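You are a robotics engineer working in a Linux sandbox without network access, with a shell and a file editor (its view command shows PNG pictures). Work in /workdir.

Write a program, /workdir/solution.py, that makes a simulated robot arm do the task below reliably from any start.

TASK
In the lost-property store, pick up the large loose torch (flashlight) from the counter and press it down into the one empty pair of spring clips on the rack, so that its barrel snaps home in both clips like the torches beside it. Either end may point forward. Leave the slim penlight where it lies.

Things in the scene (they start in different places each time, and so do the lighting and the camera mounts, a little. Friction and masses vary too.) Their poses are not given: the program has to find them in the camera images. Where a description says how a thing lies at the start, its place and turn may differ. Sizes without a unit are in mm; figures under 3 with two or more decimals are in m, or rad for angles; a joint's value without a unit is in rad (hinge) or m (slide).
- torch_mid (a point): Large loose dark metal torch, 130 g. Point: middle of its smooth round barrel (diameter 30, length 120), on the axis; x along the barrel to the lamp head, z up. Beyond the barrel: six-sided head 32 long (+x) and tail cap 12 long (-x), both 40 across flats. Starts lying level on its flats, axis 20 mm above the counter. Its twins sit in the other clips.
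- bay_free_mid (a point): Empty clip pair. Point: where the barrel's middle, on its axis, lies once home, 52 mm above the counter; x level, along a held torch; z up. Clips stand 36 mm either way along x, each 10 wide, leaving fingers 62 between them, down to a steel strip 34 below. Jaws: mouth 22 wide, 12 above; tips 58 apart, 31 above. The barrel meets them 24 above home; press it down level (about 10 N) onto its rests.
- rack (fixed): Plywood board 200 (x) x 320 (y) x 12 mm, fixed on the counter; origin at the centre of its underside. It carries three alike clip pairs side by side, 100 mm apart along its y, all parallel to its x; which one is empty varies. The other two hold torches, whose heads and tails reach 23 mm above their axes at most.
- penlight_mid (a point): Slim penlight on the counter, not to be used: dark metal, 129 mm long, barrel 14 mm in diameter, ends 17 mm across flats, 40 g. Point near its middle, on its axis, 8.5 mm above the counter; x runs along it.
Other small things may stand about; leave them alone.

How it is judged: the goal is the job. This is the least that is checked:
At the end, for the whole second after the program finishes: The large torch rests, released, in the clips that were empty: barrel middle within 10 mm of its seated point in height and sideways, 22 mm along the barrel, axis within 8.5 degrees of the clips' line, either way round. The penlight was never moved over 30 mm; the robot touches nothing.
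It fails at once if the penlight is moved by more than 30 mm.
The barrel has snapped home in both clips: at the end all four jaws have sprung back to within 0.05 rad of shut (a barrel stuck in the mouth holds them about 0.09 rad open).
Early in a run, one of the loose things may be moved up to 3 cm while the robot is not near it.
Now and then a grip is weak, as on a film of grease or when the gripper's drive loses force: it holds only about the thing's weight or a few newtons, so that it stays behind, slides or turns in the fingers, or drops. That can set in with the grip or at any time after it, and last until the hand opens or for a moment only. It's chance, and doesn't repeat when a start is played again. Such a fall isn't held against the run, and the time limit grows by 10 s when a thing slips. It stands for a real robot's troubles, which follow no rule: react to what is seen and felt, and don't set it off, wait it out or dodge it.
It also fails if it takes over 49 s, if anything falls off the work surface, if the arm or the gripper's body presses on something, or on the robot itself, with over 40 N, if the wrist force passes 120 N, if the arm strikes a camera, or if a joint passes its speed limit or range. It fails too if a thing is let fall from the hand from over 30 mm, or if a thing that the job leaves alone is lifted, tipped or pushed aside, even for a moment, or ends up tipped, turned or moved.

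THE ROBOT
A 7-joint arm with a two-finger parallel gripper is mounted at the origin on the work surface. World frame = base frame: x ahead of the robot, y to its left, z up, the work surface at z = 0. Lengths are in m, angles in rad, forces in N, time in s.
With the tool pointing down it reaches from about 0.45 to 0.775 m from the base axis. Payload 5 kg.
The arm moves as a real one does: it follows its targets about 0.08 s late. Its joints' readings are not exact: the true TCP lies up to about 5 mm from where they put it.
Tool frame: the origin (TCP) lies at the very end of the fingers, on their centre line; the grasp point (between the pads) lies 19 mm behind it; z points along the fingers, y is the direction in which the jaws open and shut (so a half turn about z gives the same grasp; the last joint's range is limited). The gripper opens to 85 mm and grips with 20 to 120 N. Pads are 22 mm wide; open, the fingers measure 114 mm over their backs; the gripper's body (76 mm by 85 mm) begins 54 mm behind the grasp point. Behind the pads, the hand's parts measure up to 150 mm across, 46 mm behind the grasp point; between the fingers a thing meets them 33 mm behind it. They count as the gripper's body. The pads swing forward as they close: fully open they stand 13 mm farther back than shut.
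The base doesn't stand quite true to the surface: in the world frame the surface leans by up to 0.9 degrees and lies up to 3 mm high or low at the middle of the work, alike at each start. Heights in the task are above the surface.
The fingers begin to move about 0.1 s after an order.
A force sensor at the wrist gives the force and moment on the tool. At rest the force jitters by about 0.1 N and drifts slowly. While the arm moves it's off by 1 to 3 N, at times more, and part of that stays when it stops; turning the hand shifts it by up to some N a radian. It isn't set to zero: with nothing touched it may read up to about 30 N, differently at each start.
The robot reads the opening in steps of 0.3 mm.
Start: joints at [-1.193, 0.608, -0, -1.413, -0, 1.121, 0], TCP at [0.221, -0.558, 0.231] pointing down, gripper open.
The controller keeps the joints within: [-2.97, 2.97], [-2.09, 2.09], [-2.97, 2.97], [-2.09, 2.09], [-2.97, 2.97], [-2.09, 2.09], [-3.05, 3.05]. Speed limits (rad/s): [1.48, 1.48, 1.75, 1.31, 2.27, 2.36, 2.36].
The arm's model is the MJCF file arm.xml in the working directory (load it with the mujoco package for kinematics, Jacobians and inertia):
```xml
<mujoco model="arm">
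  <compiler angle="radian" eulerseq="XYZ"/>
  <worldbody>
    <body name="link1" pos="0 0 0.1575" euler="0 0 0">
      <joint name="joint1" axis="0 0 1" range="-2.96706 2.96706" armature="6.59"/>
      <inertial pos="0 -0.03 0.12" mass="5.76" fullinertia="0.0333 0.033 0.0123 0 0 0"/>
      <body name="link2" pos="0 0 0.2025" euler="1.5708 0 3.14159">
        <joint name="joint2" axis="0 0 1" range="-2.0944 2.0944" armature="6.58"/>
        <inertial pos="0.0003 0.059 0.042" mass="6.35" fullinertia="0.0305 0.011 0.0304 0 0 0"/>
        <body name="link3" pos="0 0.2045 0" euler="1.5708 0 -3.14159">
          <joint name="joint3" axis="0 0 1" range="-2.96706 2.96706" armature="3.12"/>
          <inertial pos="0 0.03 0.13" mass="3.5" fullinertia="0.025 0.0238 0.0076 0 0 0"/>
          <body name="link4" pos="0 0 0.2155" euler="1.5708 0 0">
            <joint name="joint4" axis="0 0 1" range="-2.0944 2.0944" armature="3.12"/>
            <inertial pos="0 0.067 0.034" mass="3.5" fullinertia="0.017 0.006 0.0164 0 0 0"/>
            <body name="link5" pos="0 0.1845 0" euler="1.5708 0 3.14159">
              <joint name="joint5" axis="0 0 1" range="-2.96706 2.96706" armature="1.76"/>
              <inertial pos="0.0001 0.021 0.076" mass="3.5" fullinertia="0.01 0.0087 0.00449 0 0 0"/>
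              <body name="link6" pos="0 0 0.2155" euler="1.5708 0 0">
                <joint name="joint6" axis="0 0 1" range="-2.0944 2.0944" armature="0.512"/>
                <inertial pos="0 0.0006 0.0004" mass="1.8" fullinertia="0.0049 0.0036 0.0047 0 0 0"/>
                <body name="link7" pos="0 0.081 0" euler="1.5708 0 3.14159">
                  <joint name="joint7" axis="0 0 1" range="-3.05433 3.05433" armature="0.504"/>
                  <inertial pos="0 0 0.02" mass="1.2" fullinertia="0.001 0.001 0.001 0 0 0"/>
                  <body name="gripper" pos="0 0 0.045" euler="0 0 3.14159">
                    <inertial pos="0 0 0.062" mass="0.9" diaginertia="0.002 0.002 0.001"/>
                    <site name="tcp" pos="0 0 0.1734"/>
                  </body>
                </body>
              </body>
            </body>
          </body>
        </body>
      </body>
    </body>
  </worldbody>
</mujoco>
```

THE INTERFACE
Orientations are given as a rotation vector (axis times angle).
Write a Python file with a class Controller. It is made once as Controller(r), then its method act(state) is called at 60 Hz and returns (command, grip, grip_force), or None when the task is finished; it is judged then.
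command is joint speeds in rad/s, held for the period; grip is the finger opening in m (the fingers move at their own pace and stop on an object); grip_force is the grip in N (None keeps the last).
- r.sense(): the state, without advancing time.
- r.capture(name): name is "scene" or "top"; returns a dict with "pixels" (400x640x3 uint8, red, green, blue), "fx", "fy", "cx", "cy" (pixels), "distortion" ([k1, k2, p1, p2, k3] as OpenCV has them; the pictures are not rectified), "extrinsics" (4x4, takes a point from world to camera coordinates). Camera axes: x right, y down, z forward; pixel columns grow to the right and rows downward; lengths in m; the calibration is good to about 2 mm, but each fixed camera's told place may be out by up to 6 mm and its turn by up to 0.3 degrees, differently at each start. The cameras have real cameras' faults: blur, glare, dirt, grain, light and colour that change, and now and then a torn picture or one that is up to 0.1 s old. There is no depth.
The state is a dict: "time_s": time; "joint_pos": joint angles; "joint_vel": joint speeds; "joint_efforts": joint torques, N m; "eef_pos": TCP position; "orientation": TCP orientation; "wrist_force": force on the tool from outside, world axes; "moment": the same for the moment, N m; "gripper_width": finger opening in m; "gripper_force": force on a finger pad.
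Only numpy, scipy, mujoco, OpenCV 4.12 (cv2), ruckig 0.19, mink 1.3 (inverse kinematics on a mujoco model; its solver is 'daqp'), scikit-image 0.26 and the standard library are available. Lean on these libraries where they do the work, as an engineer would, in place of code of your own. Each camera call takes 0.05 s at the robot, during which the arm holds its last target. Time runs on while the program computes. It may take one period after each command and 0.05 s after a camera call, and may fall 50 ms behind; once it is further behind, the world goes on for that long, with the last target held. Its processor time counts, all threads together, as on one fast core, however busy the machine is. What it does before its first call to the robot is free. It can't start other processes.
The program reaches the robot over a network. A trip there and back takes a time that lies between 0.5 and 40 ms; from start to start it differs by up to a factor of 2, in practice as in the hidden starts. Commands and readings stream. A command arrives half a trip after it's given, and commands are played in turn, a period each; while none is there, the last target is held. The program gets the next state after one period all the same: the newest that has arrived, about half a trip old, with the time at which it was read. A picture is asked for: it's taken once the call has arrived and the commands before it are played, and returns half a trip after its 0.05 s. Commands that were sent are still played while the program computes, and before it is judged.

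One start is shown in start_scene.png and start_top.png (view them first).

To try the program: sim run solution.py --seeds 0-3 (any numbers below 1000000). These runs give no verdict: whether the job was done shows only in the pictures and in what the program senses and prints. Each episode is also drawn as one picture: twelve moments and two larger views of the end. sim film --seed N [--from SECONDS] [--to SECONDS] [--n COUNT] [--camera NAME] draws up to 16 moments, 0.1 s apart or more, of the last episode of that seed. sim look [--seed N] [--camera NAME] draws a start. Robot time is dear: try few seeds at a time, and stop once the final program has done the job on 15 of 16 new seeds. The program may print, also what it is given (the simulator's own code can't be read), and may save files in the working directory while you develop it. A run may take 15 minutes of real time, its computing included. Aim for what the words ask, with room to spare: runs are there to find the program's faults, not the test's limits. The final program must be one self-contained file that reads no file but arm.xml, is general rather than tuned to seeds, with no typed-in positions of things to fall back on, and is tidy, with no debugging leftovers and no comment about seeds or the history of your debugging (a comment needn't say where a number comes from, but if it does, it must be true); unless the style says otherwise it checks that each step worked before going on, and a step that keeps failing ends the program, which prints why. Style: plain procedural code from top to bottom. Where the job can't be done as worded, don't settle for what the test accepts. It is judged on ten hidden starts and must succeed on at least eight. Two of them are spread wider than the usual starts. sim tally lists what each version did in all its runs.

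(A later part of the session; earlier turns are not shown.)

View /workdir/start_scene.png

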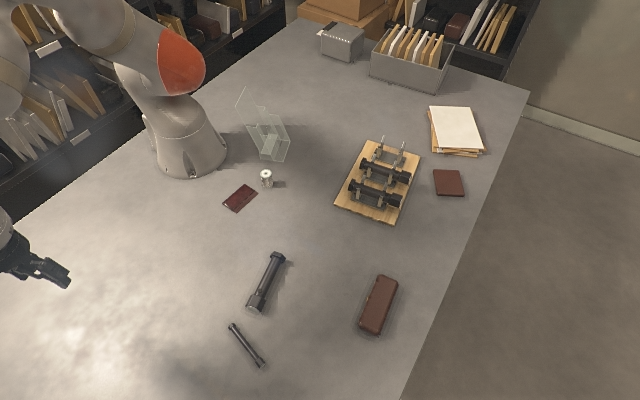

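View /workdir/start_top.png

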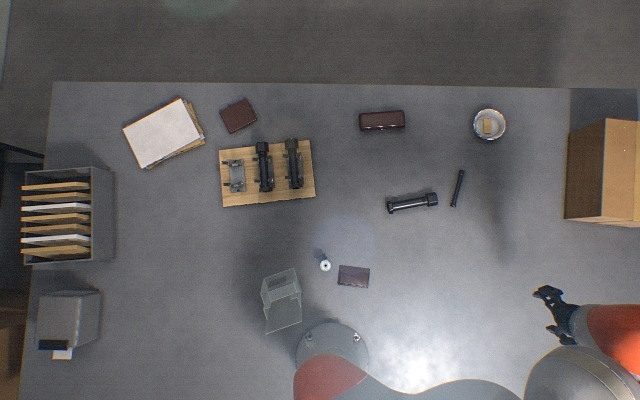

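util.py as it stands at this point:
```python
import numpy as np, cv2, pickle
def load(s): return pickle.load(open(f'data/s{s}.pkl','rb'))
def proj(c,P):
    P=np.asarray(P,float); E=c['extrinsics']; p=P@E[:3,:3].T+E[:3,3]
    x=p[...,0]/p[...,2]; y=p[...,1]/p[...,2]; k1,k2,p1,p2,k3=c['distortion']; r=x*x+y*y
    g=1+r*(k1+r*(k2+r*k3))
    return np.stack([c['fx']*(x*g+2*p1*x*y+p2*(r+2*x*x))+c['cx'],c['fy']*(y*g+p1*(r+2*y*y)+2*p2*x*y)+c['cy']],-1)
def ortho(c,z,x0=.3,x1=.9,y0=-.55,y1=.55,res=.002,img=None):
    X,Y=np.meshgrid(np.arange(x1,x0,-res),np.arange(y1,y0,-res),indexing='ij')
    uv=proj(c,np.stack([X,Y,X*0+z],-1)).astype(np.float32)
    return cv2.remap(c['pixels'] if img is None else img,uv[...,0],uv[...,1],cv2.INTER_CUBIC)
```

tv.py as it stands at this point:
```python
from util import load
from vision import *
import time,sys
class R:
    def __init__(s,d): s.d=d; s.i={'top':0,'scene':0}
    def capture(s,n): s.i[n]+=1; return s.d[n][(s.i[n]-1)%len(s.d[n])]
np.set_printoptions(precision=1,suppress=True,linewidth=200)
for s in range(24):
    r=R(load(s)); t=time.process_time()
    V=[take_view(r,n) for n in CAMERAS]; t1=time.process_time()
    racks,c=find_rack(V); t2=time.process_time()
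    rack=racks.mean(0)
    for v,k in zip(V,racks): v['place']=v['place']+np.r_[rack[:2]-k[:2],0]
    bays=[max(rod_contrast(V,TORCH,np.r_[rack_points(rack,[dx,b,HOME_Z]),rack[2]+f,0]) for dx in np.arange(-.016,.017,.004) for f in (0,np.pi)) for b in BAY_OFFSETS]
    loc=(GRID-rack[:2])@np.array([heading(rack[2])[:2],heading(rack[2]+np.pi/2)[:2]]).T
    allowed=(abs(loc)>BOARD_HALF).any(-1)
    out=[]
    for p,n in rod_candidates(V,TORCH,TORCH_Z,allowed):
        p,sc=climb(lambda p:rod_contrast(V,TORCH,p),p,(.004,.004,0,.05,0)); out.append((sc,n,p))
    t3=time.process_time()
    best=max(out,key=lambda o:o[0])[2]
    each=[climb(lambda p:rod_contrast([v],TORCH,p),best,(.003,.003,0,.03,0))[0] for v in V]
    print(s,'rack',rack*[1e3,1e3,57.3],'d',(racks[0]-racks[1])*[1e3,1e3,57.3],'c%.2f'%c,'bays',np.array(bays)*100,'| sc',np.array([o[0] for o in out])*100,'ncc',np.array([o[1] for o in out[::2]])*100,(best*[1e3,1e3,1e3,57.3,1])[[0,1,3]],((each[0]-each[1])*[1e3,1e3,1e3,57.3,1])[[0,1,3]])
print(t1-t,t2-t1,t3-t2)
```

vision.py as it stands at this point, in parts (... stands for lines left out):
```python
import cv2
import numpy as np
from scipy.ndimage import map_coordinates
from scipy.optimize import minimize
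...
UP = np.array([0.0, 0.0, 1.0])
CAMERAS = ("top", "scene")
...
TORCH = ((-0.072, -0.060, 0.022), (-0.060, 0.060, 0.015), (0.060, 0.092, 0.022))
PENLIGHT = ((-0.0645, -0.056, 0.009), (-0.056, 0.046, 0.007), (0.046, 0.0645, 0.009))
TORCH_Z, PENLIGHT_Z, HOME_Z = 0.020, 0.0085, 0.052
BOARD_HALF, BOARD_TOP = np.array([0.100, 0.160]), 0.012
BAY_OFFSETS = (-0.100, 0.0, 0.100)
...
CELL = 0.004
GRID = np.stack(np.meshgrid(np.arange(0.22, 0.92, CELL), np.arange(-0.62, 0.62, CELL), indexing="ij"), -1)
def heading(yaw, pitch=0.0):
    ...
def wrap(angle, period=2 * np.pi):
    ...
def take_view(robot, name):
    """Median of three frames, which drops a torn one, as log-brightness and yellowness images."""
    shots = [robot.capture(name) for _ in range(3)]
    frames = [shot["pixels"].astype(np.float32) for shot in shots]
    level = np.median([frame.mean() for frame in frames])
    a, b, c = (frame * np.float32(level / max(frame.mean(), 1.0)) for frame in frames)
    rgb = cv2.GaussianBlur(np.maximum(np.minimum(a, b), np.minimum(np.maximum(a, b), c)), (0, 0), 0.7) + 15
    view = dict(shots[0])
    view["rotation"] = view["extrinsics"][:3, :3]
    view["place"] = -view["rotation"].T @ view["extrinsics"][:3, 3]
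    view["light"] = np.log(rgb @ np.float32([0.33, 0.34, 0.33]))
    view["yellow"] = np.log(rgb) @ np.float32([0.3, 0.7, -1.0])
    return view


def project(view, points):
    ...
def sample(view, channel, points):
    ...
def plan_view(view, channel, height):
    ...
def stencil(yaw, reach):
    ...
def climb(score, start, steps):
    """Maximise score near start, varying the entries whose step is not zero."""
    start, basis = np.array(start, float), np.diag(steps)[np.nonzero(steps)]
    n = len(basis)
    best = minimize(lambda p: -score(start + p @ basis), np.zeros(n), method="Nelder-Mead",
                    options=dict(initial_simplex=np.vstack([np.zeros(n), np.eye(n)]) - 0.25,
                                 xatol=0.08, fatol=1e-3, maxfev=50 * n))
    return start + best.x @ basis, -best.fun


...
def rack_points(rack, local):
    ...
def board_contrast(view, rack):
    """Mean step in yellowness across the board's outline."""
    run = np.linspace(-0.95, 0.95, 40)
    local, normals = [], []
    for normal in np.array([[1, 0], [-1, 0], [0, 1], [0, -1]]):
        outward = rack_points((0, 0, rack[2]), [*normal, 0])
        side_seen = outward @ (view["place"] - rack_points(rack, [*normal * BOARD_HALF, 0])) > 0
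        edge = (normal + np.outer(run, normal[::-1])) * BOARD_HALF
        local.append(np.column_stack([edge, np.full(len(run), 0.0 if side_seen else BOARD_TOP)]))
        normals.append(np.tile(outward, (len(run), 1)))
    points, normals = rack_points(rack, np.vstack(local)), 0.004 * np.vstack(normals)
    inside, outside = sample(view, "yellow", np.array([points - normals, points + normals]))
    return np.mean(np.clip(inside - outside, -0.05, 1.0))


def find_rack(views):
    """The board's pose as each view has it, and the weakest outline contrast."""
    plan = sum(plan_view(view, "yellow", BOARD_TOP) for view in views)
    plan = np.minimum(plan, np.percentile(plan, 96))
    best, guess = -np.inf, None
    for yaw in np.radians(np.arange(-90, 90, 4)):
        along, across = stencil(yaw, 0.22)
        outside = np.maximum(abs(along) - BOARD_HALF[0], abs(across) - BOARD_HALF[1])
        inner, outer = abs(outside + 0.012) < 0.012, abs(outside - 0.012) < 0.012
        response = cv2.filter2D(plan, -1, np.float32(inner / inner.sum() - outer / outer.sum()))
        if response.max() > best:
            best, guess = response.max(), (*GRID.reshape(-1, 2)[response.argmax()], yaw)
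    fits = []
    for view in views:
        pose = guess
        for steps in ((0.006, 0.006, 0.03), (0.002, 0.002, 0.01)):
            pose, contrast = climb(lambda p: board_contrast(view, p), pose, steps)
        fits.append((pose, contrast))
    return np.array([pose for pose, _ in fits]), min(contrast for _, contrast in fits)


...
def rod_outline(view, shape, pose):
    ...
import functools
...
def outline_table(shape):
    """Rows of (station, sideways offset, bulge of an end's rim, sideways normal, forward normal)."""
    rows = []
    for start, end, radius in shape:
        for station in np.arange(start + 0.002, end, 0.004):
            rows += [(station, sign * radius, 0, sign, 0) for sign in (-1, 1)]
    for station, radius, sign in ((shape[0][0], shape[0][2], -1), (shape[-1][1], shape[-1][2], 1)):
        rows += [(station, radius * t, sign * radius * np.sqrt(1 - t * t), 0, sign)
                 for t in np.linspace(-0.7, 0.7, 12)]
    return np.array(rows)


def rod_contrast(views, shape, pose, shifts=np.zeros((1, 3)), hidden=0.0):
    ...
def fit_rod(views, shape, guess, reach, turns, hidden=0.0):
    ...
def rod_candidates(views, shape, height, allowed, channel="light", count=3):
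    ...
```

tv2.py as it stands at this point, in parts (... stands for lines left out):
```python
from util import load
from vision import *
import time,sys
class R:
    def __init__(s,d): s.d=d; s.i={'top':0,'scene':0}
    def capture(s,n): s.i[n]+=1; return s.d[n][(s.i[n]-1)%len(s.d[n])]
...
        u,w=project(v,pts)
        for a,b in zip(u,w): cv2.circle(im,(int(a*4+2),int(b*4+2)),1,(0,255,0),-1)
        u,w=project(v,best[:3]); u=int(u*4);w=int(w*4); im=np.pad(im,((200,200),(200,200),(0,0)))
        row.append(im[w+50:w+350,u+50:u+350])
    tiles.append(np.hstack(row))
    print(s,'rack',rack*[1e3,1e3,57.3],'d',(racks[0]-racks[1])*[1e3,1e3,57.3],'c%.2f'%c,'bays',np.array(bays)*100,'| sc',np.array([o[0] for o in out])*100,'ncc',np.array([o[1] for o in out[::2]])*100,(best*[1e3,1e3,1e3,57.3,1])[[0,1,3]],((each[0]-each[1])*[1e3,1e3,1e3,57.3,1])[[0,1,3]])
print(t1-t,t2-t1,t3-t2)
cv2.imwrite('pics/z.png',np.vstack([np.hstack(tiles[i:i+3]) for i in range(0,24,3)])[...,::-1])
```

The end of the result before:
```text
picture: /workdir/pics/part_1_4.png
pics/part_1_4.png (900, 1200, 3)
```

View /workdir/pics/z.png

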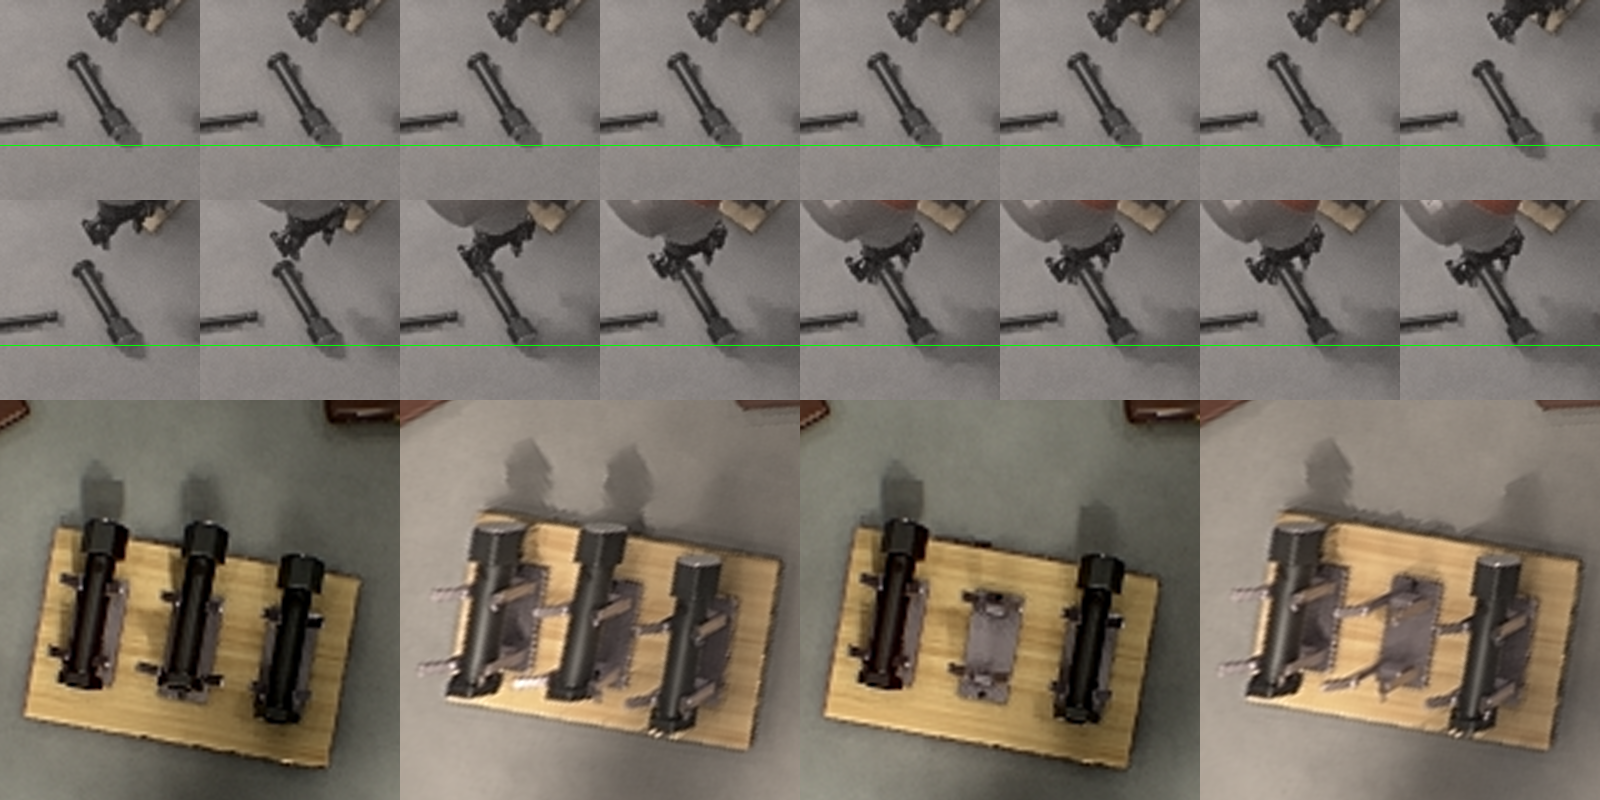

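```bash
cd /workdir; cat > solution.py <<'E'
"""Pick the large torch off the counter and press it into the empty pair of clips.

The rack and the torch are found by fitting their outlines in both cameras. The fingertips feel
for the counter, the grip is checked by camera, and the press ends on force. The arm then draws
back and looks: if the torch is not home, it is fetched again from wherever it lies.

Motions are generators that yield one command per control period. A step that can fail returns
what went wrong, or None if it worked.
"""
import functools
from types import SimpleNamespace

import cv2
import mink
import mujoco
import numpy as np
import ruckig
from scipy.ndimage import map_coordinates
from scipy.optimize import minimize

cv2.setNumThreads(1)
UP = np.array([0.0, 0.0, 1.0])
CAMERAS = ("top", "scene")

# The things. Rods are given as sections (from, to, radius) along their axis.
TORCH = ((-0.072, -0.060, 0.022), (-0.060, 0.060, 0.015), (0.060, 0.092, 0.022))
PENLIGHT = ((-0.0645, -0.056, 0.009), (-0.056, 0.046, 0.007), (0.046, 0.0645, 0.009))
BARREL_RADIUS = 0.015
TORCH_Z, PENLIGHT_Z, HOME_Z = 0.020, 0.0085, 0.052
BOARD_HALF, BOARD_TOP = np.array([0.100, 0.160]), 0.012
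BAY_OFFSETS = (-0.100, 0.0, 0.100)
CLIP_X = 0.036

# The robot.
DT = 1 / 60
SPEED_LIMITS = (1.48, 1.48, 1.75, 1.31, 2.27, 2.36, 2.36)
REACH = (0.38, 0.79)
FINGER_HALF_WIDTH, FINGER_THICKNESS = 0.012, 0.015
HOLD_DEPTH = 0.015      # from the TCP back to the axis of the held torch
GRIP_STATION = 0.005    # the grip is taken a little towards the heavy head
CARRY_Z = 0.135
GRIP_FORCE, LIGHT_GRIP, PRESS_FORCE = 50.0, 20.0, 22.0
MAX_TRIES = 5

# Plan-view grid over the counter, and the outline contrast at which a rod counts as seen.
CELL = 0.004
GRID = np.stack(np.meshgrid(np.arange(0.22, 0.92, CELL), np.arange(-0.62, 0.62, CELL), indexing="ij"), -1)
SEEN = 0.33


# ---------------------------------------------------------------- geometry

def heading(yaw, pitch=0.0):
    return np.array([np.cos(yaw) * np.cos(pitch), np.sin(yaw) * np.cos(pitch), np.sin(pitch)])


def level_axes(yaw):
    """Rows: along a heading, to its left, and up."""
    return np.array([heading(yaw), heading(yaw + np.pi / 2), UP])


def tool_axes(pose):
    """Rows: the axes of the downward-pointing tool at a pose (x, y, z, yaw, pitch)."""
    x, y = heading(pose[3], pose[4]), heading(pose[3] - np.pi / 2)
    return np.array([x, y, np.cross(x, y)])


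def wrap(angle, period=2 * np.pi):
    return (angle + period / 2) % period - period / 2


def square(reach):
    """Level shifts that cover a square."""
    span = np.arange(-reach, reach + 1e-6, 0.003)
    return np.stack(np.meshgrid(span, span, [0.0]), -1).reshape(-1, 3)


def climb(score, start, steps):
    """Maximise a score near start, varying the entries whose step is not zero."""
    start, basis = np.array(start, float), np.diag(steps)[np.nonzero(steps)]
    n = len(basis)
    options = dict(initial_simplex=np.vstack([np.zeros(n), np.eye(n)]) - 0.25,
                   xatol=0.08, fatol=1e-3, maxfev=50 * n)
    best = minimize(lambda p: -score(start + p @ basis), np.zeros(n), method="Nelder-Mead", options=options)
    return start + best.x @ basis, -best.fun


# ---------------------------------------------------------------- pictures

def take_view(robot, name):
    """Median of three frames, which drops a torn one, as log-brightness and yellowness images."""
    shots = [robot.capture(name) for _ in range(3)]
    frames = [shot["pixels"].astype(np.float32) for shot in shots]
    level = np.median([frame.mean() for frame in frames])
    a, b, c = (frame * np.float32(level / max(frame.mean(), 1.0)) for frame in frames)
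    rgb = cv2.GaussianBlur(np.maximum(np.minimum(a, b), np.minimum(np.maximum(a, b), c)), (0, 0), 0.7) + 15
    view = dict(shots[0])
    view["rotation"] = view["extrinsics"][:3, :3]
    view["place"] = -view["rotation"].T @ view["extrinsics"][:3, 3]
    view["light"] = np.log(rgb.mean(axis=2))
    view["yellow"] = np.log(rgb) @ np.float32([0.3, 0.7, -1.0])
    return view


def look(robot, scene, name):
    """A new view, and its change from the scene without the torch, in which clutter cancels."""
    empty = scene.empty_views[name]
    view = dict(take_view(robot, name), place=empty["place"])
    return [view, dict(view, light=view["light"] - empty["light"])]


def project(view, points):
    p = (points - view["place"]) @ view["rotation"].T
    x, y = p[..., 0] / p[..., 2], p[..., 1] / p[..., 2]
    k1, k2, p1, p2, k3 = view["distortion"]
    r2 = np.minimum(x * x + y * y, 1.5)
    radial = 1 + r2 * (k1 + r2 * (k2 + r2 * k3))
    u = view["fx"] * (x * radial + 2 * p1 * x * y + p2 * (r2 + 2 * x * x)) + view["cx"]
    v = view["fy"] * (y * radial + 2 * p2 * x * y + p1 * (r2 + 2 * y * y)) + view["cy"]
    return u, v


def sample(view, channel, points):
    u, v = project(view, points)
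    return map_coordinates(view[channel], [v, u], order=1, mode="nearest")


def plan_view(view, channel, height):
    return sample(view, channel, np.dstack([GRID, np.full(GRID.shape[:2], height)]))


def stencil(yaw, reach):
    """Coordinates along and across a heading for the cells of a square plan-view template."""
    n = int(reach / CELL)
    x, y = np.mgrid[-n:n + 1, -n:n + 1] * CELL
    return x * np.cos(yaw) + y * np.sin(yaw), y * np.cos(yaw) - x * np.sin(yaw)


def ball_mask(view, balls):
    """The pixels covered by balls given as rows (x, y, z, radius)."""
    mask = np.zeros(view["light"].shape, np.uint8)
    depths = (balls[:, :3] - view["place"]) @ view["rotation"][2]
    for u, v, size in zip(*project(view, balls[:, :3]), view["fx"] * balls[:, 3] / depths):
        cv2.circle(mask, (round(u), round(v)), round(abs(size)), 1, -1)
    return mask


def hide_hand(view, arm):
    """The view with the hand, wrist and forearm blanked out."""
    finger = arm.state["gripper_width"] / 2 + 0.007
    parts = [(side * y, back, radius) for side in (-1, 1) for y, back, radius in
             ((finger, 0.012, 0.018), (finger, 0.032, 0.021), (finger + 0.012, 0.065, 0.030))]
    parts += [(0, 0.065, 0.034), (0, 0.10, 0.050), (0, 0.15, 0.050), (0, 0.20, 0.055), (0, 0.26, 0.070)]
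    _, across, forward = tool_axes(arm.pose)
    balls = [[*(arm.pose[:3] + y * across - back * forward), radius] for y, back, radius in parts]
    wrist, elbow = (arm.config.data.body(name).xpos for name in ("link6", "link4"))
    balls += [[*point, 0.085] for point in np.linspace(wrist, elbow, 6)]
    return dict(view, light=np.where(ball_mask(view, np.array(balls)), np.float32("nan"), view["light"]))


# ---------------------------------------------------------------- the rack, at a pose (x, y, yaw)

def from_rack(rack, local):
    return np.asarray(local) @ level_axes(rack[2]) + [rack[0], rack[1], 0.0]


def over_board(rack, xy, margin=0.0):
    return np.all(abs((xy - rack[:2]) @ level_axes(rack[2])[:2, :2].T) < BOARD_HALF + margin, axis=-1)


def board_contrast(view, rack):
    """Mean step in yellowness across the board's outline."""
    run, steps = np.linspace(-0.95, 0.95, 40), []
    for normal in np.array([[1, 0], [-1, 0], [0, 1], [0, -1]]):
        outward = normal @ level_axes(rack[2])[:2]
        edge = from_rack(rack, np.column_stack([(normal + np.outer(run, normal[::-1])) * BOARD_HALF, 0 * run]))
        if outward @ (view["place"] - edge[0]) < 0:
            edge += BOARD_TOP * UP
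        inside, outside = sample(view, "yellow", np.array([edge - 0.004 * outward, edge + 0.004 * outward]))
        steps.append(inside - outside)
    return np.clip(steps, -0.05, 1.0).mean()


def find_rack(views):
    """The board's pose as each view has it, and the weakest outline contrast."""
    plan = sum(plan_view(view, "yellow", BOARD_TOP) for view in views)
    plan = np.minimum(plan, np.percentile(plan, 96))
    matches = []
    for yaw in np.radians(np.arange(-90, 90, 4)):
        along, across = stencil(yaw, 0.22)
        outside = np.maximum(abs(along) - BOARD_HALF[0], abs(across) - BOARD_HALF[1])
        inner, outer = abs(outside + 0.012) < 0.012, abs(outside - 0.012) < 0.012
        response = cv2.filter2D(plan, -1, np.float32(inner / inner.sum() - outer / outer.sum()))
        matches.append((response.max(), *GRID.reshape(-1, 2)[response.argmax()], yaw))
    poses, contrasts = [], []
    for view in views:
        pose = max(matches)[1:]
        for steps in ((0.006, 0.006, 0.03), (0.002, 0.002, 0.01)):
            pose, contrast = climb(functools.partial(board_contrast, view), pose, steps)
        poses.append(pose)
        contrasts.append(contrast)
    return np.array(poses), min(contrasts)


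# ---------------------------------------------------------------- rods, at a pose (x, y, z, yaw, pitch)

@functools.cache
def outline_table(shape):
    """Rows of (station, sideways offset, bulge of an end's rim, sideways normal, forward normal)."""
    rows = []
    for start, end, radius in shape:
        for station in np.arange(start + 0.002, end, 0.004):
            rows += [(station, side * radius, 0, side, 0) for side in (-1, 1)]
    for station, radius, sign in ((shape[0][0], shape[0][2], -1), (shape[-1][1], shape[-1][2], 1)):
        rows += [(station, radius * t, sign * radius * np.sqrt(1 - t * t), 0, sign)
                 for t in np.linspace(-0.7, 0.7, 12)]
    return np.array(rows)


def outline_steps(view, shape, pose, shifts):
    """Step in brightness across each point of a rod's silhouette, one row for each shift."""
    axis, ray = heading(pose[3], pose[4]), pose[:3] - view["place"]
    ray = ray / np.linalg.norm(ray)
    forward = axis - (axis @ ray) * ray
    forward /= np.linalg.norm(forward)
    side = np.cross(ray, forward)
    table = outline_table(shape)
    points = pose[:3] + table[:, :3] @ np.array([axis, side, abs(axis @ ray) * forward])
    normals, n = 0.0035 * table[:, 3:] @ np.array([side, forward]), len(table)
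    pixels = project(view, np.vstack([points - normals, points + normals, pose[:3] + shifts, pose[:3]]))
    u, v = (np.float32(w[:2 * n] + w[2 * n:-1, None] - w[-1]) for w in pixels)
    light = cv2.remap(view["light"], u, v, cv2.INTER_LINEAR, borderMode=cv2.BORDER_REPLICATE)
    return np.tanh((light[:, n:] - light[:, :n]) / 0.6)


def fit_rod(views, shape, poses, shifts, free=(1, 1, 0, 1, 0)):
    """Best of all poses and shifts, refined in the free entries, and its contrast where not hidden."""
    def steps(pose, moves=np.zeros((1, 3))):
        return np.hstack([outline_steps(view, shape, pose, moves) for view in views])

    scores = np.array([np.nansum(steps(pose, shifts), axis=1) for pose in poses])
    which, shift = np.unravel_index(scores.argmax(), scores.shape)
    count = len(views) * len(outline_table(shape))
    pose, score = climb(lambda p: np.nansum(steps(p)) / count, poses[which] + [*shifts[shift], 0, 0],
                        np.multiply(free, (0.002, 0.002, 0.003, 0.03, 0.05)))
    return pose, score / max(np.isfinite(steps(pose)).mean(), 0.3)


def variants(pose, turns=(-0.08, 0.0, 0.08), tilts=(0.0,)):
    return [pose + [0, 0, 0, turn, tilt] for turn in turns for tilt in tilts]


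def best_of(fits):
    return max(fits, key=lambda fit: fit[1])


def rod_balls(shape, pose):
    """A rod's volume, as rows (x, y, z, radius)."""
    axis = heading(pose[3], pose[4])
    return np.array([[*(pose[:3] + station * axis), radius] for start, end, radius in shape
                     for station in np.arange(start + 0.003, end, 0.006)])


def rod_candidates(views, shape, height, allowed, count):
    """Poses, either way round, where a level rod's footprint correlates best in plan view."""
    plans = [plan_view(view, "light", height) for view in views]
    plans = [plan - plan.mean() for plan in plans]
    middle, half = (shape[0][0] + shape[-1][1]) / 2, (shape[-1][1] - shape[0][0]) / 2
    yaws, scores = np.radians(np.arange(0, 180, 6)), []
    for yaw in yaws:
        along, across = stencil(yaw, half + 0.025)
        outside = np.maximum(abs(along) - half, abs(across) - shape[1][2] - 0.002)
        window = np.float32(outside < 0.016)
        window /= window.sum()
        pattern = np.clip(outside / CELL, -0.5, 0.5)
        pattern -= (pattern * window).sum()
        kernel = np.float32(pattern * window / np.sqrt((pattern ** 2 * window).sum()))
        score = 0.0
        for plan in plans:
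            variance = cv2.filter2D(plan * plan, -1, window) - cv2.filter2D(plan, -1, window) ** 2
            score = score + cv2.filter2D(plan, -1, kernel) / np.sqrt(np.maximum(variance, 0) + 0.005)
        scores.append(score)
    best, which = np.where(allowed, np.max(scores, axis=0), -np.inf), np.argmax(scores, axis=0)
    poses = []
    for _ in range(count):
        cell = np.unravel_index(best.argmax(), best.shape)
        for yaw in yaws[which[cell]] + np.array([0, np.pi]):
            poses.append(np.array([*(GRID[cell] - middle * heading(yaw)[:2]), height, yaw, 0.0]))
        best[np.linalg.norm(GRID - GRID[cell], axis=-1) < 0.05] = -np.inf
    return poses


def fit_lying_torch(views, guess):
    """Fit each view on its own, as the cameras disagree a little; also tell by how much."""
    pose, _ = fit_rod(views, TORCH, variants(guess), square(0.030))
    poses, contrasts = zip(*(fit_rod([view], TORCH, [pose], square(0.009)) for view in views))
    return np.mean(poses, axis=0), np.mean(contrasts), np.linalg.norm(np.ptp(poses, axis=0)[:2])


# ---------------------------------------------------------------- reading the scene

def survey(robot, scene):
    """Find the rack, its empty bay, the torch and the penlight."""
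    views = [take_view(robot, name) for name in CAMERAS]
    racks, contrast = find_rack(views)
    if contrast < 0.02 or np.linalg.norm(racks[0, :2] - racks[1, :2]) > 0.03:
        return "the rack is not clearly seen"
    scene.rack = rack = racks.mean(axis=0)
    for view, seen in zip(views, racks):
        view["place"] = view["place"] + [*(rack - seen)[:2], 0.0]

    seats = [np.array([*from_rack(rack, [0, y, HOME_Z]), rack[2], 0.0]) for y in BAY_OFFSETS]
    slides = np.outer(np.arange(-0.02, 0.021, 0.004), heading(rack[2]))
    held = [fit_rod(views, TORCH, variants(seat, (0, np.pi)), slides) for seat in seats]
    empty, *full = np.argsort([contrast for _, contrast in held])
    if held[full[0]][1] - held[empty][1] < 0.08:
        return "cannot tell which clips are empty"
    scene.home = seats[empty]
    jaws = [[*from_rack(rack, [x, bay + side * y, HOME_Z + z]), 0.005] for bay in BAY_OFFSETS
            for x in (-CLIP_X, CLIP_X) for side in (-1, 1) for y, z in ((0.016, 0), (0.020, 0.018), (0.028, 0.027))]
    scene.on_rack = np.vstack([jaws] + [rod_balls(TORCH, held[bay][0]) for bay in full])

    allowed = ~over_board(rack, GRID)
    guesses = rod_candidates(views, TORCH, TORCH_Z, allowed, 5)
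    scene.torch, contrast, spread = best_of(fit_lying_torch(views, guess) for guess in guesses)
    if contrast < SEEN or spread > 0.016:
        return "the torch is not clearly seen"

    torch = rod_balls(TORCH, scene.torch)
    allowed &= np.linalg.norm(GRID[:, :, None] - torch[::3, :2], axis=-1).min(axis=-1) > 0.025
    guesses = rod_candidates(views, PENLIGHT, PENLIGHT_Z, allowed, 3)
    scene.penlight, _ = best_of(fit_rod(views, PENLIGHT, variants(guess), square(0.009)) for guess in guesses)

    scene.empty_views = {
        name: dict(view, light=cv2.inpaint(view["light"], ball_mask(view, torch + [0, 0, 0, 0.012]), 3, cv2.INPAINT_NS))
        for name, view in zip(CAMERAS, views)}
    return None


def follow_penlight(scene, views):
    pose, contrast = fit_rod(views, PENLIGHT, variants(scene.penlight), square(0.033))
    if contrast > SEEN:
        scene.penlight = pose


def from_home(scene, torch):
    """The torch's offset from its seat (along, sideways, up), and its turn from the clips' line."""
    return *(level_axes(scene.home[3]) @ (torch - scene.home)[:3]), wrap(torch[3] - scene.home[3], np.pi)


def lies_in_clips(scene, torch):
    """Whether the barrel is in both clips or in their mouths."""
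    along, sideways, up, turn = from_home(scene, torch)
    return abs(along) < 0.018 and abs(sideways) < 0.010 and -0.012 < up < 0.035 and abs(turn) < 0.14


def is_home(scene, torch):
    return lies_in_clips(scene, torch) and from_home(scene, torch)[2] + CLIP_X * abs(np.tan(torch[4])) < 0.009


def find_torch_again(robot, scene):
    """Find the torch at any height and tilt: in the clips, on the rack or on the counter."""
    top, side = (look(robot, scene, name) for name in CAMERAS)

    def fit(guess):
        pose, _ = fit_rod(top, TORCH, variants(guess), square(0.027))
        ray = pose[:3] - top[0]["place"]
        lifts = np.outer(np.arange(TORCH_Z, 0.115, 0.004) - pose[2], ray / ray[2])
        poses = variants(pose, (-0.06, 0.0, 0.06), np.arange(-0.5, 0.51, 0.1))
        return fit_rod(top + side, TORCH, poses, lifts, free=(1, 1, 1, 1, 1))

    fits = [fit(guess) for guess in variants(scene.home, (0, np.pi))]
    torch, contrast = best_of(fits)
    if contrast < SEEN or not is_home(scene, torch):
        fits += [fit(guess) for guess in rod_candidates(top[1:], TORCH, 0.035, True, 3)]
        torch, contrast = best_of(fits)
        follow_penlight(scene, [top[0], side[0]])
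    if contrast < 0.8 * SEEN:
        return "the torch is not to be seen"
    ends = torch[:2] + np.outer((TORCH[0][0], TORCH[-1][1]), heading(torch[3])[:2])
    if torch[2] < 0.035 and abs(torch[4]) < 0.2 and not over_board(scene.rack, ends).any():
        torch = fit_lying_torch([top[0], side[0]], np.array([*torch[:2], TORCH_Z, torch[3], 0.0]))[0]
    scene.torch = torch
    return None


def plan_grasp(scene):
    """Hand pose, opening and station on the barrel that keep the fingers clear of the neighbours."""
    torch = scene.torch
    axes = level_axes(torch[3])
    balls = np.vstack([scene.on_rack, rod_balls(PENLIGHT, scene.penlight)])
    if torch[2] <= TORCH_Z:
        board = GRID[over_board(scene.rack, GRID)]
        balls = np.vstack([balls, np.column_stack([board, np.tile([BOARD_TOP, CELL / 2], (len(board), 1))])])
    balls = balls[balls[:, 2] + balls[:, 3] > torch[2] - TORCH_Z]
    (along, across, _), radii = axes @ (balls[:, :3] - torch[:3]).T, balls[:, 3]

    options = []
    for station in GRIP_STATION + np.arange(-0.040, 0.031, 0.005):
        beside = abs(along - station) < FINGER_HALF_WIDTH + radii + 0.005
        room = np.array([np.min((abs(across) - radii)[beside & (side * across > 0)], initial=1.0)
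                         for side in (1, -1)]) - BARREL_RADIUS - FINGER_THICKNESS
        merit = min(room.min(), 0.018) - 0.2 * abs(station - GRIP_STATION) - 0.008 * (abs(station) > 0.011)
        options.append((merit, station, *(BARREL_RADIUS + np.clip(room / 2, 0.004, 0.015))))
    _, station, left, right = max(options)

    yaw = scene.rack[2] + wrap(torch[3] - scene.rack[2], np.pi)
    sense = np.sign(np.cos(torch[3] - yaw))
    pose = np.array([0, 0, 0, yaw, 0 if lies_in_clips(scene, torch) else sense * torch[4]])
    pose[:3] = (torch[:3] + station * heading(torch[3], torch[4]) + (left - right) / 2 * axes[1]
                + HOLD_DEPTH * tool_axes(pose)[2])
    return SimpleNamespace(pose=pose, opening=left + right, station=station, sense=sense)


# ---------------------------------------------------------------- moving the arm

def make_arm(state):
    """The arm's commanded pose (x, y, z, yaw, pitch), its grip and its inverse kinematics."""
    model = mujoco.MjModel.from_xml_path("arm.xml")
    arm = SimpleNamespace(state=state, opening=0.085, grip_force=GRIP_FORCE, counter_z=0.0)
    arm.config = mink.Configuration(model, state["joint_pos"])
    arm.tool = mink.FrameTask("tcp", "site", position_cost=10.0, orientation_cost=1.0)
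    arm.elbow = mink.PostureTask(model, cost=[0, 0, 0.3, 0, 0, 0, 0])
    arm.elbow.set_target(np.zeros(7))
    speeds = {f"joint{i + 1}": 0.8 * limit for i, limit in enumerate(SPEED_LIMITS)}
    arm.limits = [mink.ConfigurationLimit(model, min_distance_from_limits=0.03), mink.VelocityLimit(model, speeds)]
    tcp = arm.config.get_transform_frame_to_world("tcp", "site").as_matrix()
    arm.pose = np.array([*tcp[:3, 3], np.arctan2(tcp[1, 0], tcp[0, 0]), 0.0])
    arm.parked = arm.pose.copy()
    return arm


def command(arm, pose):
    arm.pose = np.array(pose, float)
    turn = mink.SO3.from_matrix(tool_axes(arm.pose).T)
    arm.tool.set_target(mink.SE3.from_rotation_and_translation(turn, arm.pose[:3]))
    speeds = mink.solve_ik(arm.config, [arm.tool, arm.elbow], DT, "daqp", damping=1e-4, limits=arm.limits)
    arm.config.integrate_inplace(speeds, DT)
    return speeds, arm.opening, arm.grip_force


def wait(arm, seconds):
    for _ in range(round(seconds / DT)):
        yield command(arm, arm.pose)


def at_height(pose, z):
    return np.array([pose[0], pose[1], z, pose[3], pose[4]])


def move(arm, goal, pace=1.0):
    """Move smoothly in polar coordinates about the base, which keeps the path within reach."""
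    def polar(pose):
        azimuth = np.arctan2(pose[1], pose[0])
        return [azimuth, np.hypot(pose[0], pose[1]), pose[2], pose[3] - azimuth, pose[4]]

    rates = np.array([1.0, 0.25, 0.25, 1.6, 0.6])
    plan, path = ruckig.InputParameter(5), ruckig.Trajectory(5)
    plan.current_position, plan.target_position = polar(arm.pose), polar(goal)
    plan.max_velocity, plan.max_acceleration, plan.max_jerk = pace * rates, 3 * pace * rates, 25 * rates
    plan.synchronization = ruckig.Synchronization.Phase
    ruckig.Ruckig(5).calculate(plan, path)
    for t in np.arange(DT, path.duration + DT, DT):
        azimuth, radius, z, twist, pitch = path.at_time(min(t, path.duration))[0]
        yield command(arm, [*(radius * heading(azimuth)[:2]), z, azimuth + twist, pitch])


def lower(arm, floor, slow_from, speed, limit, give=0.0):
    """Go down to floor, creeping below slow_from; return the height at which the force met limit.

    With give, in m/s per N, the hand yields to sideways force. Returns None if nothing stopped it.
    """
    yield from wait(arm, 0.2)
    readings = []
    for order in wait(arm, 0.1):
        yield order
        readings.append(arm.state["wrist_force"])
    zero, sideways, rate = np.mean(readings, axis=0), level_axes(arm.pose[3])[1], 0.0
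    while arm.pose[2] > floor:
        force = arm.state["wrist_force"] - zero
        if force[2] > limit or np.hypot(*force[:2]) > 30.0:
            height = arm.state["eef_pos"][2]
            yield command(arm, at_height(arm.pose, height + 0.001))
            return height
        wanted = min(speed, 0.009 + 4.0 * max(arm.pose[2] - slow_from, 0.0))
        rate = min(rate + 0.15 * DT, wanted * np.clip(1.3 - force[2] / limit, 0.3, 1.0))
        drift = np.clip(give * (force @ sideways), -0.010, 0.010)
        yield command(arm, arm.pose + [*(DT * (drift * sideways - rate * UP)), 0, 0])
    return None


def set_fingers(arm, opening):
    """Order an opening and wait until the fingers have stopped."""
    arm.opening = opening
    yield from wait(arm, 0.3)
    for _ in range(12):
        before = arm.state["gripper_width"]
        yield from wait(arm, 0.1)
        if abs(arm.state["gripper_width"] - before) < 0.0005:
            break


def holds_barrel(arm):
    return 0.022 < arm.state["gripper_width"] < 0.034


# ---------------------------------------------------------------- the steps of the job

def hover_over(arm, grasp):
    arm.opening = grasp.opening
    if np.linalg.norm(grasp.pose[:2] - arm.pose[:2]) > 0.05:
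        yield from move(arm, at_height(grasp.pose, max(CARRY_Z, grasp.pose[2] + 0.075)))
    yield from move(arm, at_height(grasp.pose, grasp.pose[2] + 0.058))


def look_from_close(robot, arm, scene):
    """With the hand over the torch, see whether it or the penlight has been moved meanwhile."""
    yield from wait(arm, 0.2)
    views = [hide_hand(look(robot, scene, "scene")[0], arm)]
    torch, contrast = fit_rod(views, TORCH, variants(scene.torch, (-0.16, -0.08, 0, 0.08, 0.16)), square(0.039))
    if contrast < 0.7 * SEEN:
        return "the torch is no longer seen where it lay"
    if np.linalg.norm((torch - scene.torch)[:2]) > 0.006:
        scene.torch = torch
    follow_penlight(scene, views)
    return None


def grip(arm, scene, grasp):
    """Lower the fingers round the barrel, feeling for the counter if it lies there, and close them."""
    height = grasp.pose[2] + arm.counter_z
    if scene.torch[2] <= TORCH_Z:
        touch = yield from lower(arm, -0.020, 0.010, 0.040, 3.0)
        if touch is None or touch > 0.011:
            return "the fingers did not come down on the counter"
        arm.counter_z = touch + 0.013 * (grasp.opening / 0.085) ** 3    # open pads stand back
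        height = grasp.pose[2] + arm.counter_z
        yield from move(arm, at_height(arm.pose, height))
    else:
        touch = yield from lower(arm, height, height, 0.035, 4.0)
        if touch is not None:
            if touch > height + 0.010:
                return "something is in the fingers' way"
            yield from move(arm, at_height(arm.pose, touch + 0.004))
    yield from set_fingers(arm, 0.0)
    return None if holds_barrel(arm) else "the fingers did not close on the barrel"


def set_down(arm, scene, along, tilt):
    """Lay the held torch back where it was first taken; a light grip lets it swing level."""
    rest = scene.rest - [*(along * heading(scene.rest[3])), 0, 0]
    yield from move(arm, at_height(rest, CARRY_Z), 0.6)
    yield from move(arm, at_height(rest, min(CARRY_Z, rest[2] + 0.030 + 0.100 * abs(np.sin(tilt)))), 0.6)
    arm.grip_force = LIGHT_GRIP
    yield from lower(arm, rest[2] - 0.002, rest[2], 0.035, 12.0)


def carry(robot, arm, scene, grasp):
    """Lift the torch, check by camera how it sits in the hand, and bring it over the clips."""
    yield from move(arm, at_height(arm.pose, max(CARRY_Z, arm.pose[2] + 0.06)), 0.7)
    if not holds_barrel(arm):
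        return "the torch stayed behind"
    beside_rack = from_rack(scene.rack, [0.0, -BOARD_HALF[1] - 0.13, arm.pose[2]])
    yield from move(arm, [*beside_rack, scene.rack[2], 0.0], 0.7)
    yield from wait(arm, 0.2)
    if not holds_barrel(arm):
        return "the torch fell from the hand"

    views = [hide_hand(view, arm) for view in look(robot, scene, "scene")]
    centred = arm.pose + [0, 0, HOLD_DEPTH - arm.counter_z, 0 if grasp.sense > 0 else np.pi, 0]
    poses = variants(centred, (0.0,), np.arange(-0.8, 0.81, 0.1))
    torch, contrast = fit_rod(views, TORCH, poses, square(0.045), free=(1, 1, 0, 0, 1))
    axes = level_axes(scene.rack[2])
    (along, sideways, _), tilt = axes @ (torch - centred)[:3], torch[4]
    if contrast < 0.7 * SEEN:
        along, sideways, tilt = -grasp.sense * grasp.station, 0.0, 0.0
    if abs(along) > 0.020 or abs(sideways) > 0.014 or abs(tilt) > 0.25:
        yield from set_down(arm, scene, along, tilt)
        return "the torch sat badly in the hand"

    # The offset along the barrel is shared: the fingers must miss the clips, and so must the head.
    offset = np.array([0.55 * along, np.clip(0.7 * sideways, -0.005, 0.005), 0.0]) @ axes
    yield from move(arm, at_height(scene.home - [*offset, 0, 0], arm.pose[2]), 0.5)
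    if not holds_barrel(arm):
        return "the torch fell from the hand"
    yield from move(arm, at_height(arm.pose, HOME_Z - HOLD_DEPTH + arm.counter_z + 0.055), 0.6)
    return None


def press(arm, scene):
    """Press the barrel through the jaws, giving way sideways, until it stops on the rests."""
    seated = HOME_Z - HOLD_DEPTH + arm.counter_z
    stop = yield from lower(arm, seated - 0.011, seated + 0.003, 0.022, PRESS_FORCE, give=0.0012)
    if not holds_barrel(arm):
        return "the torch left the hand over the clips"
    if stop is None:
        return "the torch slid in the fingers while being pressed"
    if stop > seated + 0.022:
        yield from move(arm, at_height(arm.pose, CARRY_Z), 0.6)
        yield from set_down(arm, scene, 0.0, np.pi / 4)
        return "the torch did not enter the clips"
    return None


def attempt(robot, arm, scene, first):
    """One try at getting the torch home from where it was last seen."""
    grasp = plan_grasp(scene)
    if not REACH[0] < np.hypot(*grasp.pose[:2]) < REACH[1]:
        return "the torch lies out of reach"
    yield from hover_over(arm, grasp)
    if first:
        scene.rest = grasp.pose
        problem = yield from look_from_close(robot, arm, scene)
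        if problem:
            return problem
        grasp = plan_grasp(scene)
        yield from hover_over(arm, grasp)

    in_clips = lies_in_clips(scene, scene.torch)
    arm.grip_force = GRIP_FORCE
    problem = yield from grip(arm, scene, grasp)
    if problem:
        return problem
    if scene.torch[2] <= TORCH_Z:
        scene.rest = arm.pose
    if not in_clips:
        problem = yield from carry(robot, arm, scene, grasp)
    return problem or (yield from press(arm, scene))


def withdraw(arm):
    """Let go, rise, and park where both cameras see the whole counter."""
    if arm.opening == 0.0:
        yield from set_fingers(arm, max(0.050, arm.state["gripper_width"] + 0.010))
    yield from move(arm, at_height(arm.pose, max(CARRY_Z + 0.02, arm.pose[2])))
    yield from move(arm, arm.parked)
    yield from wait(arm, 0.2)


def keep_looking(arm, search):
    """Run a search up to three times, until it reports no problem."""
    for _ in range(3):
        problem = search()
        if problem is None:
            break
        yield from wait(arm, 0.2)
    return problem


def do_job(robot, arm):
    scene = SimpleNamespace()
    problem = yield from keep_looking(arm, lambda: survey(robot, scene))
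    if problem:
        print(f"Stopped: {problem}.")
        return
    for number in range(1, MAX_TRIES + 1):
        problem = yield from attempt(robot, arm, scene, first=number == 1)
        yield from withdraw(arm)
        lost = yield from keep_looking(arm, lambda: find_torch_again(robot, scene))
        if lost:
            print(f"Stopped: {lost}" + (f", after {problem}." if problem else "."))
            return
        if is_home(scene, scene.torch):
            print(f"Done: the torch is home in its clips (try {number}).")
            return
        problem = problem or "the torch is not seen to be home"
        print(f"Try {number} failed: {problem}.")
    print(f"Stopped: {problem}, and no tries are left.")


class Controller:
    def __init__(self, r):
        self.arm = make_arm(r.sense())
        self.job = do_job(r, self.arm)

    def act(self, state):
        self.arm.state = state
        return next(self.job, None)
E
cat > dev_tail.py <<'E'

# ---- development instrumentation
import pickle, time, os
np.set_printoptions(precision=1, suppress=True, linewidth=200)
OUT={'log':[], 'looks':[]}; G=SimpleNamespace(tag='', arm=None, scene=None, t0=0, n={})
MM=np.array([1e3,1e3,1e3,57.3,57.3])
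def T(): return '%5.1f'%G.arm.state['time_s']
_fit=fit_rod
def fit_rod(views,shape,poses,shifts,free=(1,1,0,1,0)):
    r=_fit(views,shape,poses,shifts,free)
    if np.isnan(views[0]['light']).any():
        ref=G.scene.penlight if shape is PENLIGHT else poses[len(poses)//2]
        print(T(),' masked fit','pen' if shape is PENLIGHT else 'torch',(r[0]-ref)*MM,'%.2f'%r[1])
        if shape is TORCH: OUT['looks'].append((G.tag,views[0],r[0]))
    return r
def _wrapgen(name):
    f=globals()[name]
    def g(*a,**k):
        old=G.tag; G.tag=name if name!='lower' else old; G.n[name]=G.n.get(name,0)+1; G.t0=G.arm.state['time_s']; p0=G.arm.pose.copy()
        r=yield from f(*a,**k)
        if name=='lower': print(T(),' lower in',old,'->',r and round(r*1e3,1),'counter %.1f'%(G.arm.counter_z*1e3),'drift',(G.arm.pose-p0)[:2]*1e3,'w %.1f'%(G.arm.state['gripper_width']*1e3))
        elif r: print(T(),name,r)
        G.tag=old; return r
    globals()[name]=g
for n in ('lower','grip','carry','press','set_down','withdraw','look_from_close'): _wrapgen(n)
_survey=survey
def survey(robot,scene):
    G.scene=scene; r=_survey(robot,scene); OUT['scene']=scene
    print('survey',r) if r else print('survey torch',scene.torch*MM,'home',scene.home*MM,'t',robot.sense()['time_s'])
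    return r
_again=find_torch_again
_look=look
def look(robot,scene,name):
    v=_look(robot,scene,name); G.last=getattr(G,'last',{}); G.last[name]=v; return v
def find_torch_again(robot,scene):
    r=_again(robot,scene)
    c=np.mean([outline_steps(v,TORCH,scene.torch,np.zeros((1,3))).mean() for n in CAMERAS for v in G.last[n]])
    print(T(),'again',r,scene.torch*MM,'from home',np.array(from_home(scene,scene.torch))*MM[:4],'c %.2f'%c)
    for n in CAMERAS: OUT['looks'].append(('again',G.last[n][0],scene.torch))
    return r
_plan=plan_grasp
def plan_grasp(scene):
    g=_plan(scene)
    if g.opening<.0599 or abs(g.station-.005)>1e-4: print('  plan open %.0f station %.0f'%(g.opening*1e3,g.station*1e3))
    return g
def fault(c,st): return c
_C=Controller
class Controller(_C):
    def __init__(s,r): super().__init__(r); G.arm=s.arm
    def act(s,st):
        c=super().act(st); OUT['log'].append((G.tag,s.arm.pose.copy(),st))
        if c is None:
            f='data/run%d.pkl'%time.time_ns(); pickle.dump(dict(OUT,scene=vars(OUT['scene'])),open(f,'wb')); print(f); return None
        return fault(c,st)
E
cat > dev.sh <<'E'
#!/bin/bash
# usage: dev.sh seeds [fault file]
cat solution.py dev_tail.py $2 > dev.py
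sim run dev.py --seeds $1 > last.txt
awk '/^seed [0-9]+:/{s=$2; sub(":","",s)} /data\/run/{system("mv "$1" data/r"s".pkl"); next} {print}' last.txt | sed 's/peaks (forces.*limit)/peaks/' | grep -v printed:
E
chmod +x dev.sh
cat > show.py <<'E'
import sys,pickle,cv2,numpy as np
from solution import *
rows=[]
for s in sys.argv[1:]:
    o=pickle.load(open(f'data/r{s}.pkl','rb')); row=[]
    for tag,v,p in o['looks'][:8]:
        im=v['pixels'].copy(); m=np.isnan(v['light']); im[m,2]=np.minimum(im[m,2].astype(int)+70,255)
        im=cv2.resize(im,None,fx=2,fy=2,interpolation=cv2.INTER_CUBIC)
        axis=heading(p[3],p[4]); side=np.cross(axis,p[:3]-v['place']); side/=np.linalg.norm(side); t=outline_table(TORCH)[:-24:3]
        for a,b in zip(*project(v,p[:3]+t[:,:2]@np.array([axis,side]))): cv2.circle(im,(int(a*2+1),int(b*2+1)),0,(0,255,0),-1)
        u,w=project(v,p[:3]); u=int(u*2);w=int(w*2); im=np.pad(im,((200,200),(200,200),(0,0)))
        row.append(cv2.putText(im[w+90:w+310,u+90:u+310].copy(),s+tag[:5],(2,14),0,.5,(255,255,0)))
    rows.append(row)
n=max(map(len,rows)); rows=[np.hstack(r+[np.zeros((220,220,3),np.uint8)]*(n-len(r))) for r in rows]
if n<=4 and len(rows)>3:
    rows+=[rows[0]*0]*(len(rows)%2); rows=[np.hstack(rows[i:i+2]) for i in range(0,len(rows),2)]
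cv2.imwrite('pics/z.png',np.vstack(rows)[...,::-1])
E
cat > tv.py <<'E'
from util import load
from solution import *
import time,solution
class R:
    def __init__(s,d): s.d=d; s.i={'top':0,'scene':0}
    def capture(s,n): s.i[n]+=1; return s.d[n][(s.i[n]-1)%len(s.d[n])]
np.set_printoptions(precision=1,suppress=True,linewidth=200)
MM=np.array([1e3,1e3,1e3,57.3,57.3])
_b=best_of
def bo(f):
    f=list(f); L.append(sorted([round(float(x[1]),2) for x in f])[::-1][:3]); return _b(f)
solution.best_of=bo
for s in range(24):
    L=[]; r=R(load(s)); t=time.process_time(); sc=SimpleNamespace(); p=survey(r,sc); t1=time.process_time(); t0=sc.torch
    g=plan_grasp(sc); q=find_torch_again(r,sc)
    print(s,p,q,sc.home[:2]*1e3,t0*MM,(sc.torch-t0)*MM,sc.penlight[:2]*1e3,'open %.0f st %.0f'%(g.opening*1e3,g.station*1e3),L[0],L[1],L[-1],'%.1f %.1f'%(t1-t,time.process_time()-t1))
E
OMP_NUM_THREADS=1 python tv.py
```

```text
0 None None [565.7 367.6] [ 481.5 -103.7   20.   313.4    0. ] [-3.   2.7 -0.2 -0.2 13. ] [ 562.2 -329.7] open 60 st 5 [0.72, 0.72, 0.62] [0.62, 0.61, 0.36] [0.71, 0.71, 0.61] 2.0 1.1
1 None None [561.7 233.9] [ 579.1 -218.    20.   144.7    0. ] [-0.2  0.1  0.  -0.   0. ] [ 561.8 -347.9] open 60 st 5 [0.69, 0.62, 0.61] [0.53, 0.53, 0.34] [0.65, 0.65, 0.65] 2.5 1.6
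2 None None [606.8 263.2] [620.5 -74.6  20.  344.1   0. ] [0.1 0.  0.  0.1 0. ] [ 510.5 -325.7] open 60 st 5 [0.72, 0.62, 0.44] [0.72, 0.71, 0.51] [0.68, 0.68, 0.68] 2.9 1.2
3 None None [512.8 128.4] [ 610.1 -282.8   20.    93.1    0. ] [-0.  0.  0. -0.  0.] [ 527.9 -129.7] open 60 st 5 [0.83, 0.73, 0.4] [0.76, 0.75, 0.4] [0.82, 0.82, 0.82] 2.8 1.2
4 None None [558.9 112. ] [ 595.3 -224.9   20.   332.1    0. ] [-0.1  0.1  0.   0.   0. ] [ 511.  -341.3] open 60 st 5 [0.77, 0.77, 0.7] [0.5, 0.49, 0.36] [0.78, 0.78, 0.72] 2.0 1.3
5 None None [528.9 197. ] [ 657.8 -220.9   20.   313.1    0. ] [ 0.1 -0.1  0.  -0.   0. ] [ 436.1 -269.9] open 60 st 5 [0.78, 0.78, 0.68] [0.6, 0.59, 0.4] [0.78, 0.78, 0.72] 2.8 1.5
6 None None [663.2 172.5] [446.7 -96.5  20.  103.9   0. ] [-0.   0.1  0.   0.1  0. ] [ 548.9 -307.5] open 60 st 5 [0.65, 0.57, 0.37] [0.71, 0.7, 0.32] [0.64, 0.64, 0.56] 2.8 1.2
7 None None [557.9 212.3] [535.8 -63.   20.   59.6   0. ] [ 0.1  0.   0.  -0.   0. ] [ 535.1 -352.8] open 60 st 5 [0.78, 0.68, 0.42] [0.56, 0.56, 0.42] [0.74, 0.74, 0.74] 2.6 1.2
8 None None [510.6 325.4] [565.2 -35.6  20.  242.5   0. ] [0.  0.1 0.  0.  0. ] [ 515.2 -307.4] open 60 st 5 [0.75, 0.75, 0.71] [0.7, 0.69, 0.35] [0.75, 0.75, 0.75] 2.9 1.6
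9 None None [515.8 197.7] [ 526.9 -225.7   20.   240.2    0. ] [ 0.   0.1  0.  -0.1  0. ] [ 603.3 -120.5] open 60 st 5 [0.75, 0.65, 0.46] [0.48, 0.46, 0.4] [0.71, 0.7, 0.7] 2.4 1.1
10 None None [599.2 286. ] [ 455.4 -393.7   20.   345.7    0. ] [-0.  -0.   0.   0.1  0. ] [ 531.4 -116.1] open 60 st 5 [0.71, 0.63, 0.44] [0.59, 0.58, 0.38] [0.71, 0.7, 0.59] 2.7 1.5
11 None None [553.1  51.6] [ 472.6 -164.9   20.   123.     0. ] [-0.   0.   0.   0.1  0. ] [ 496.1 -277.2] open 60 st 5 [0.57, 0.5, 0.29] [0.59, 0.59, 0.59] [0.58, 0.58, 0.51] 2.1 1.1
12 None None [592.7 234.2] [ 467.4 -377.8   20.    87.     0. ] [ 0.   0.2  0.  -0.   0. ] [ 624.2 -163.8] open 60 st 5 [0.68, 0.68, 0.57] [0.62, 0.62, 0.39] [0.68, 0.68, 0.68] 2.2 1.1
13 None None [616.8 279.8] [ 549.7 -154.2   20.   204.4    0. ] [ 0.  -0.1  0.  -0.1  0. ] [ 529. -313.] open 60 st 5 [0.71, 0.61, 0.37] [0.57, 0.57, 0.33] [0.7, 0.7, 0.7] 2.2 1.2
14 None None [514.7 320.8] [ 508.2 -224.7   20.    35.7    0. ] [0.  0.  0.  0.2 0. ] [500.5 -95.6] open 60 st 5 [0.81, 0.71, 0.43] [0.72, 0.72, 0.5] [0.79, 0.79, 0.79] 2.1 1.0
15 None None [555.9 202.9] [ 617.1 -254.    20.    55.9    0. ] [-0.1 -0.1  0.   0.   0. ] [ 448.9 -272.1] open 60 st 5 [0.75, 0.63, 0.39] [0.73, 0.73, 0.72] [0.76, 0.53, 0.43] 2.1 1.0
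16 None None [600.   66.1] [ 442.6 -283.5   20.    56.2    0. ] [ 0.1  0.1  0.  -0.2  0. ] [ 504.4 -131.6] open 60 st 5 [0.58, 0.58, 0.51] [0.62, 0.61, 0.24] [0.57, 0.57, 0.57] 2.0 1.1
17 None None [543.2  93.9] [ 480.9 -347.8   20.   224.6    0. ] [-0.  -0.1  0.   0.1  0. ] [ 561.4 -155.3] open 60 st 5 [0.69, 0.61, 0.44] [0.67, 0.66, 0.45] [0.68, 0.68, 0.68] 2.2 1.1
18 None None [589.7 156.7] [ 380.2 -225.8   20.   314.4    0. ] [-4.2  4.3  0.2  2.5 16.1] [ 576.8 -271.3] open 60 st 5 [0.6, 0.52, 0.29] [0.5, 0.49, 0.39] [0.59, 0.59, 0.59] 1.9 1.1
19 None None [554.3 117. ] [ 617.9 -155.7   20.    14.8    0. ] [-0. -0.  0.  0.  0.] [ 518.2 -287. ] open 60 st 5 [0.77, 0.68, 0.35] [0.65, 0.64, 0.37] [0.74, 0.74, 0.65] 2.2 1.1
20 None None [526.5 315. ] [ 428.1 -235.7   20.   245.8    0. ] [-0.1  0.2  0.   0.   0. ] [ 545.5 -177.1] open 60 st 5 [0.77, 0.68, 0.33] [0.55, 0.54, 0.31] [0.76, 0.67, 0.55] 2.4 1.4
21 None None [585.8  83.1] [ 429.8 -199.4   20.    78.3    0. ] [-0.  0.  0. -0.  0.] [ 565.2 -179. ] open 60 st 5 [0.69, 0.59, 0.34] [0.53, 0.53, 0.36] [0.67, 0.67, 0.67] 2.7 1.5
22 None None [473.5 312.4] [ 659.5 -267.7   20.    91.4    0. ] [-0. -0.  0.  0.  0.] [ 603.3 -119.8] open 60 st 5 [0.71, 0.6, 0.45] [0.67, 0.66, 0.48] [0.7, 0.7, 0.7] 2.2 1.1
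23 None None [529.8   9. ] [ 476.2 -177.9   20.     3.9    0. ] [0.1 0.  0.  0.  0. ] [ 439.3 -109.1] open 60 st 5 [0.76, 0.76, 0.7] [0.75, 0.75, 0.42] [0.76, 0.76, 0.69] 2.9 1.7
```

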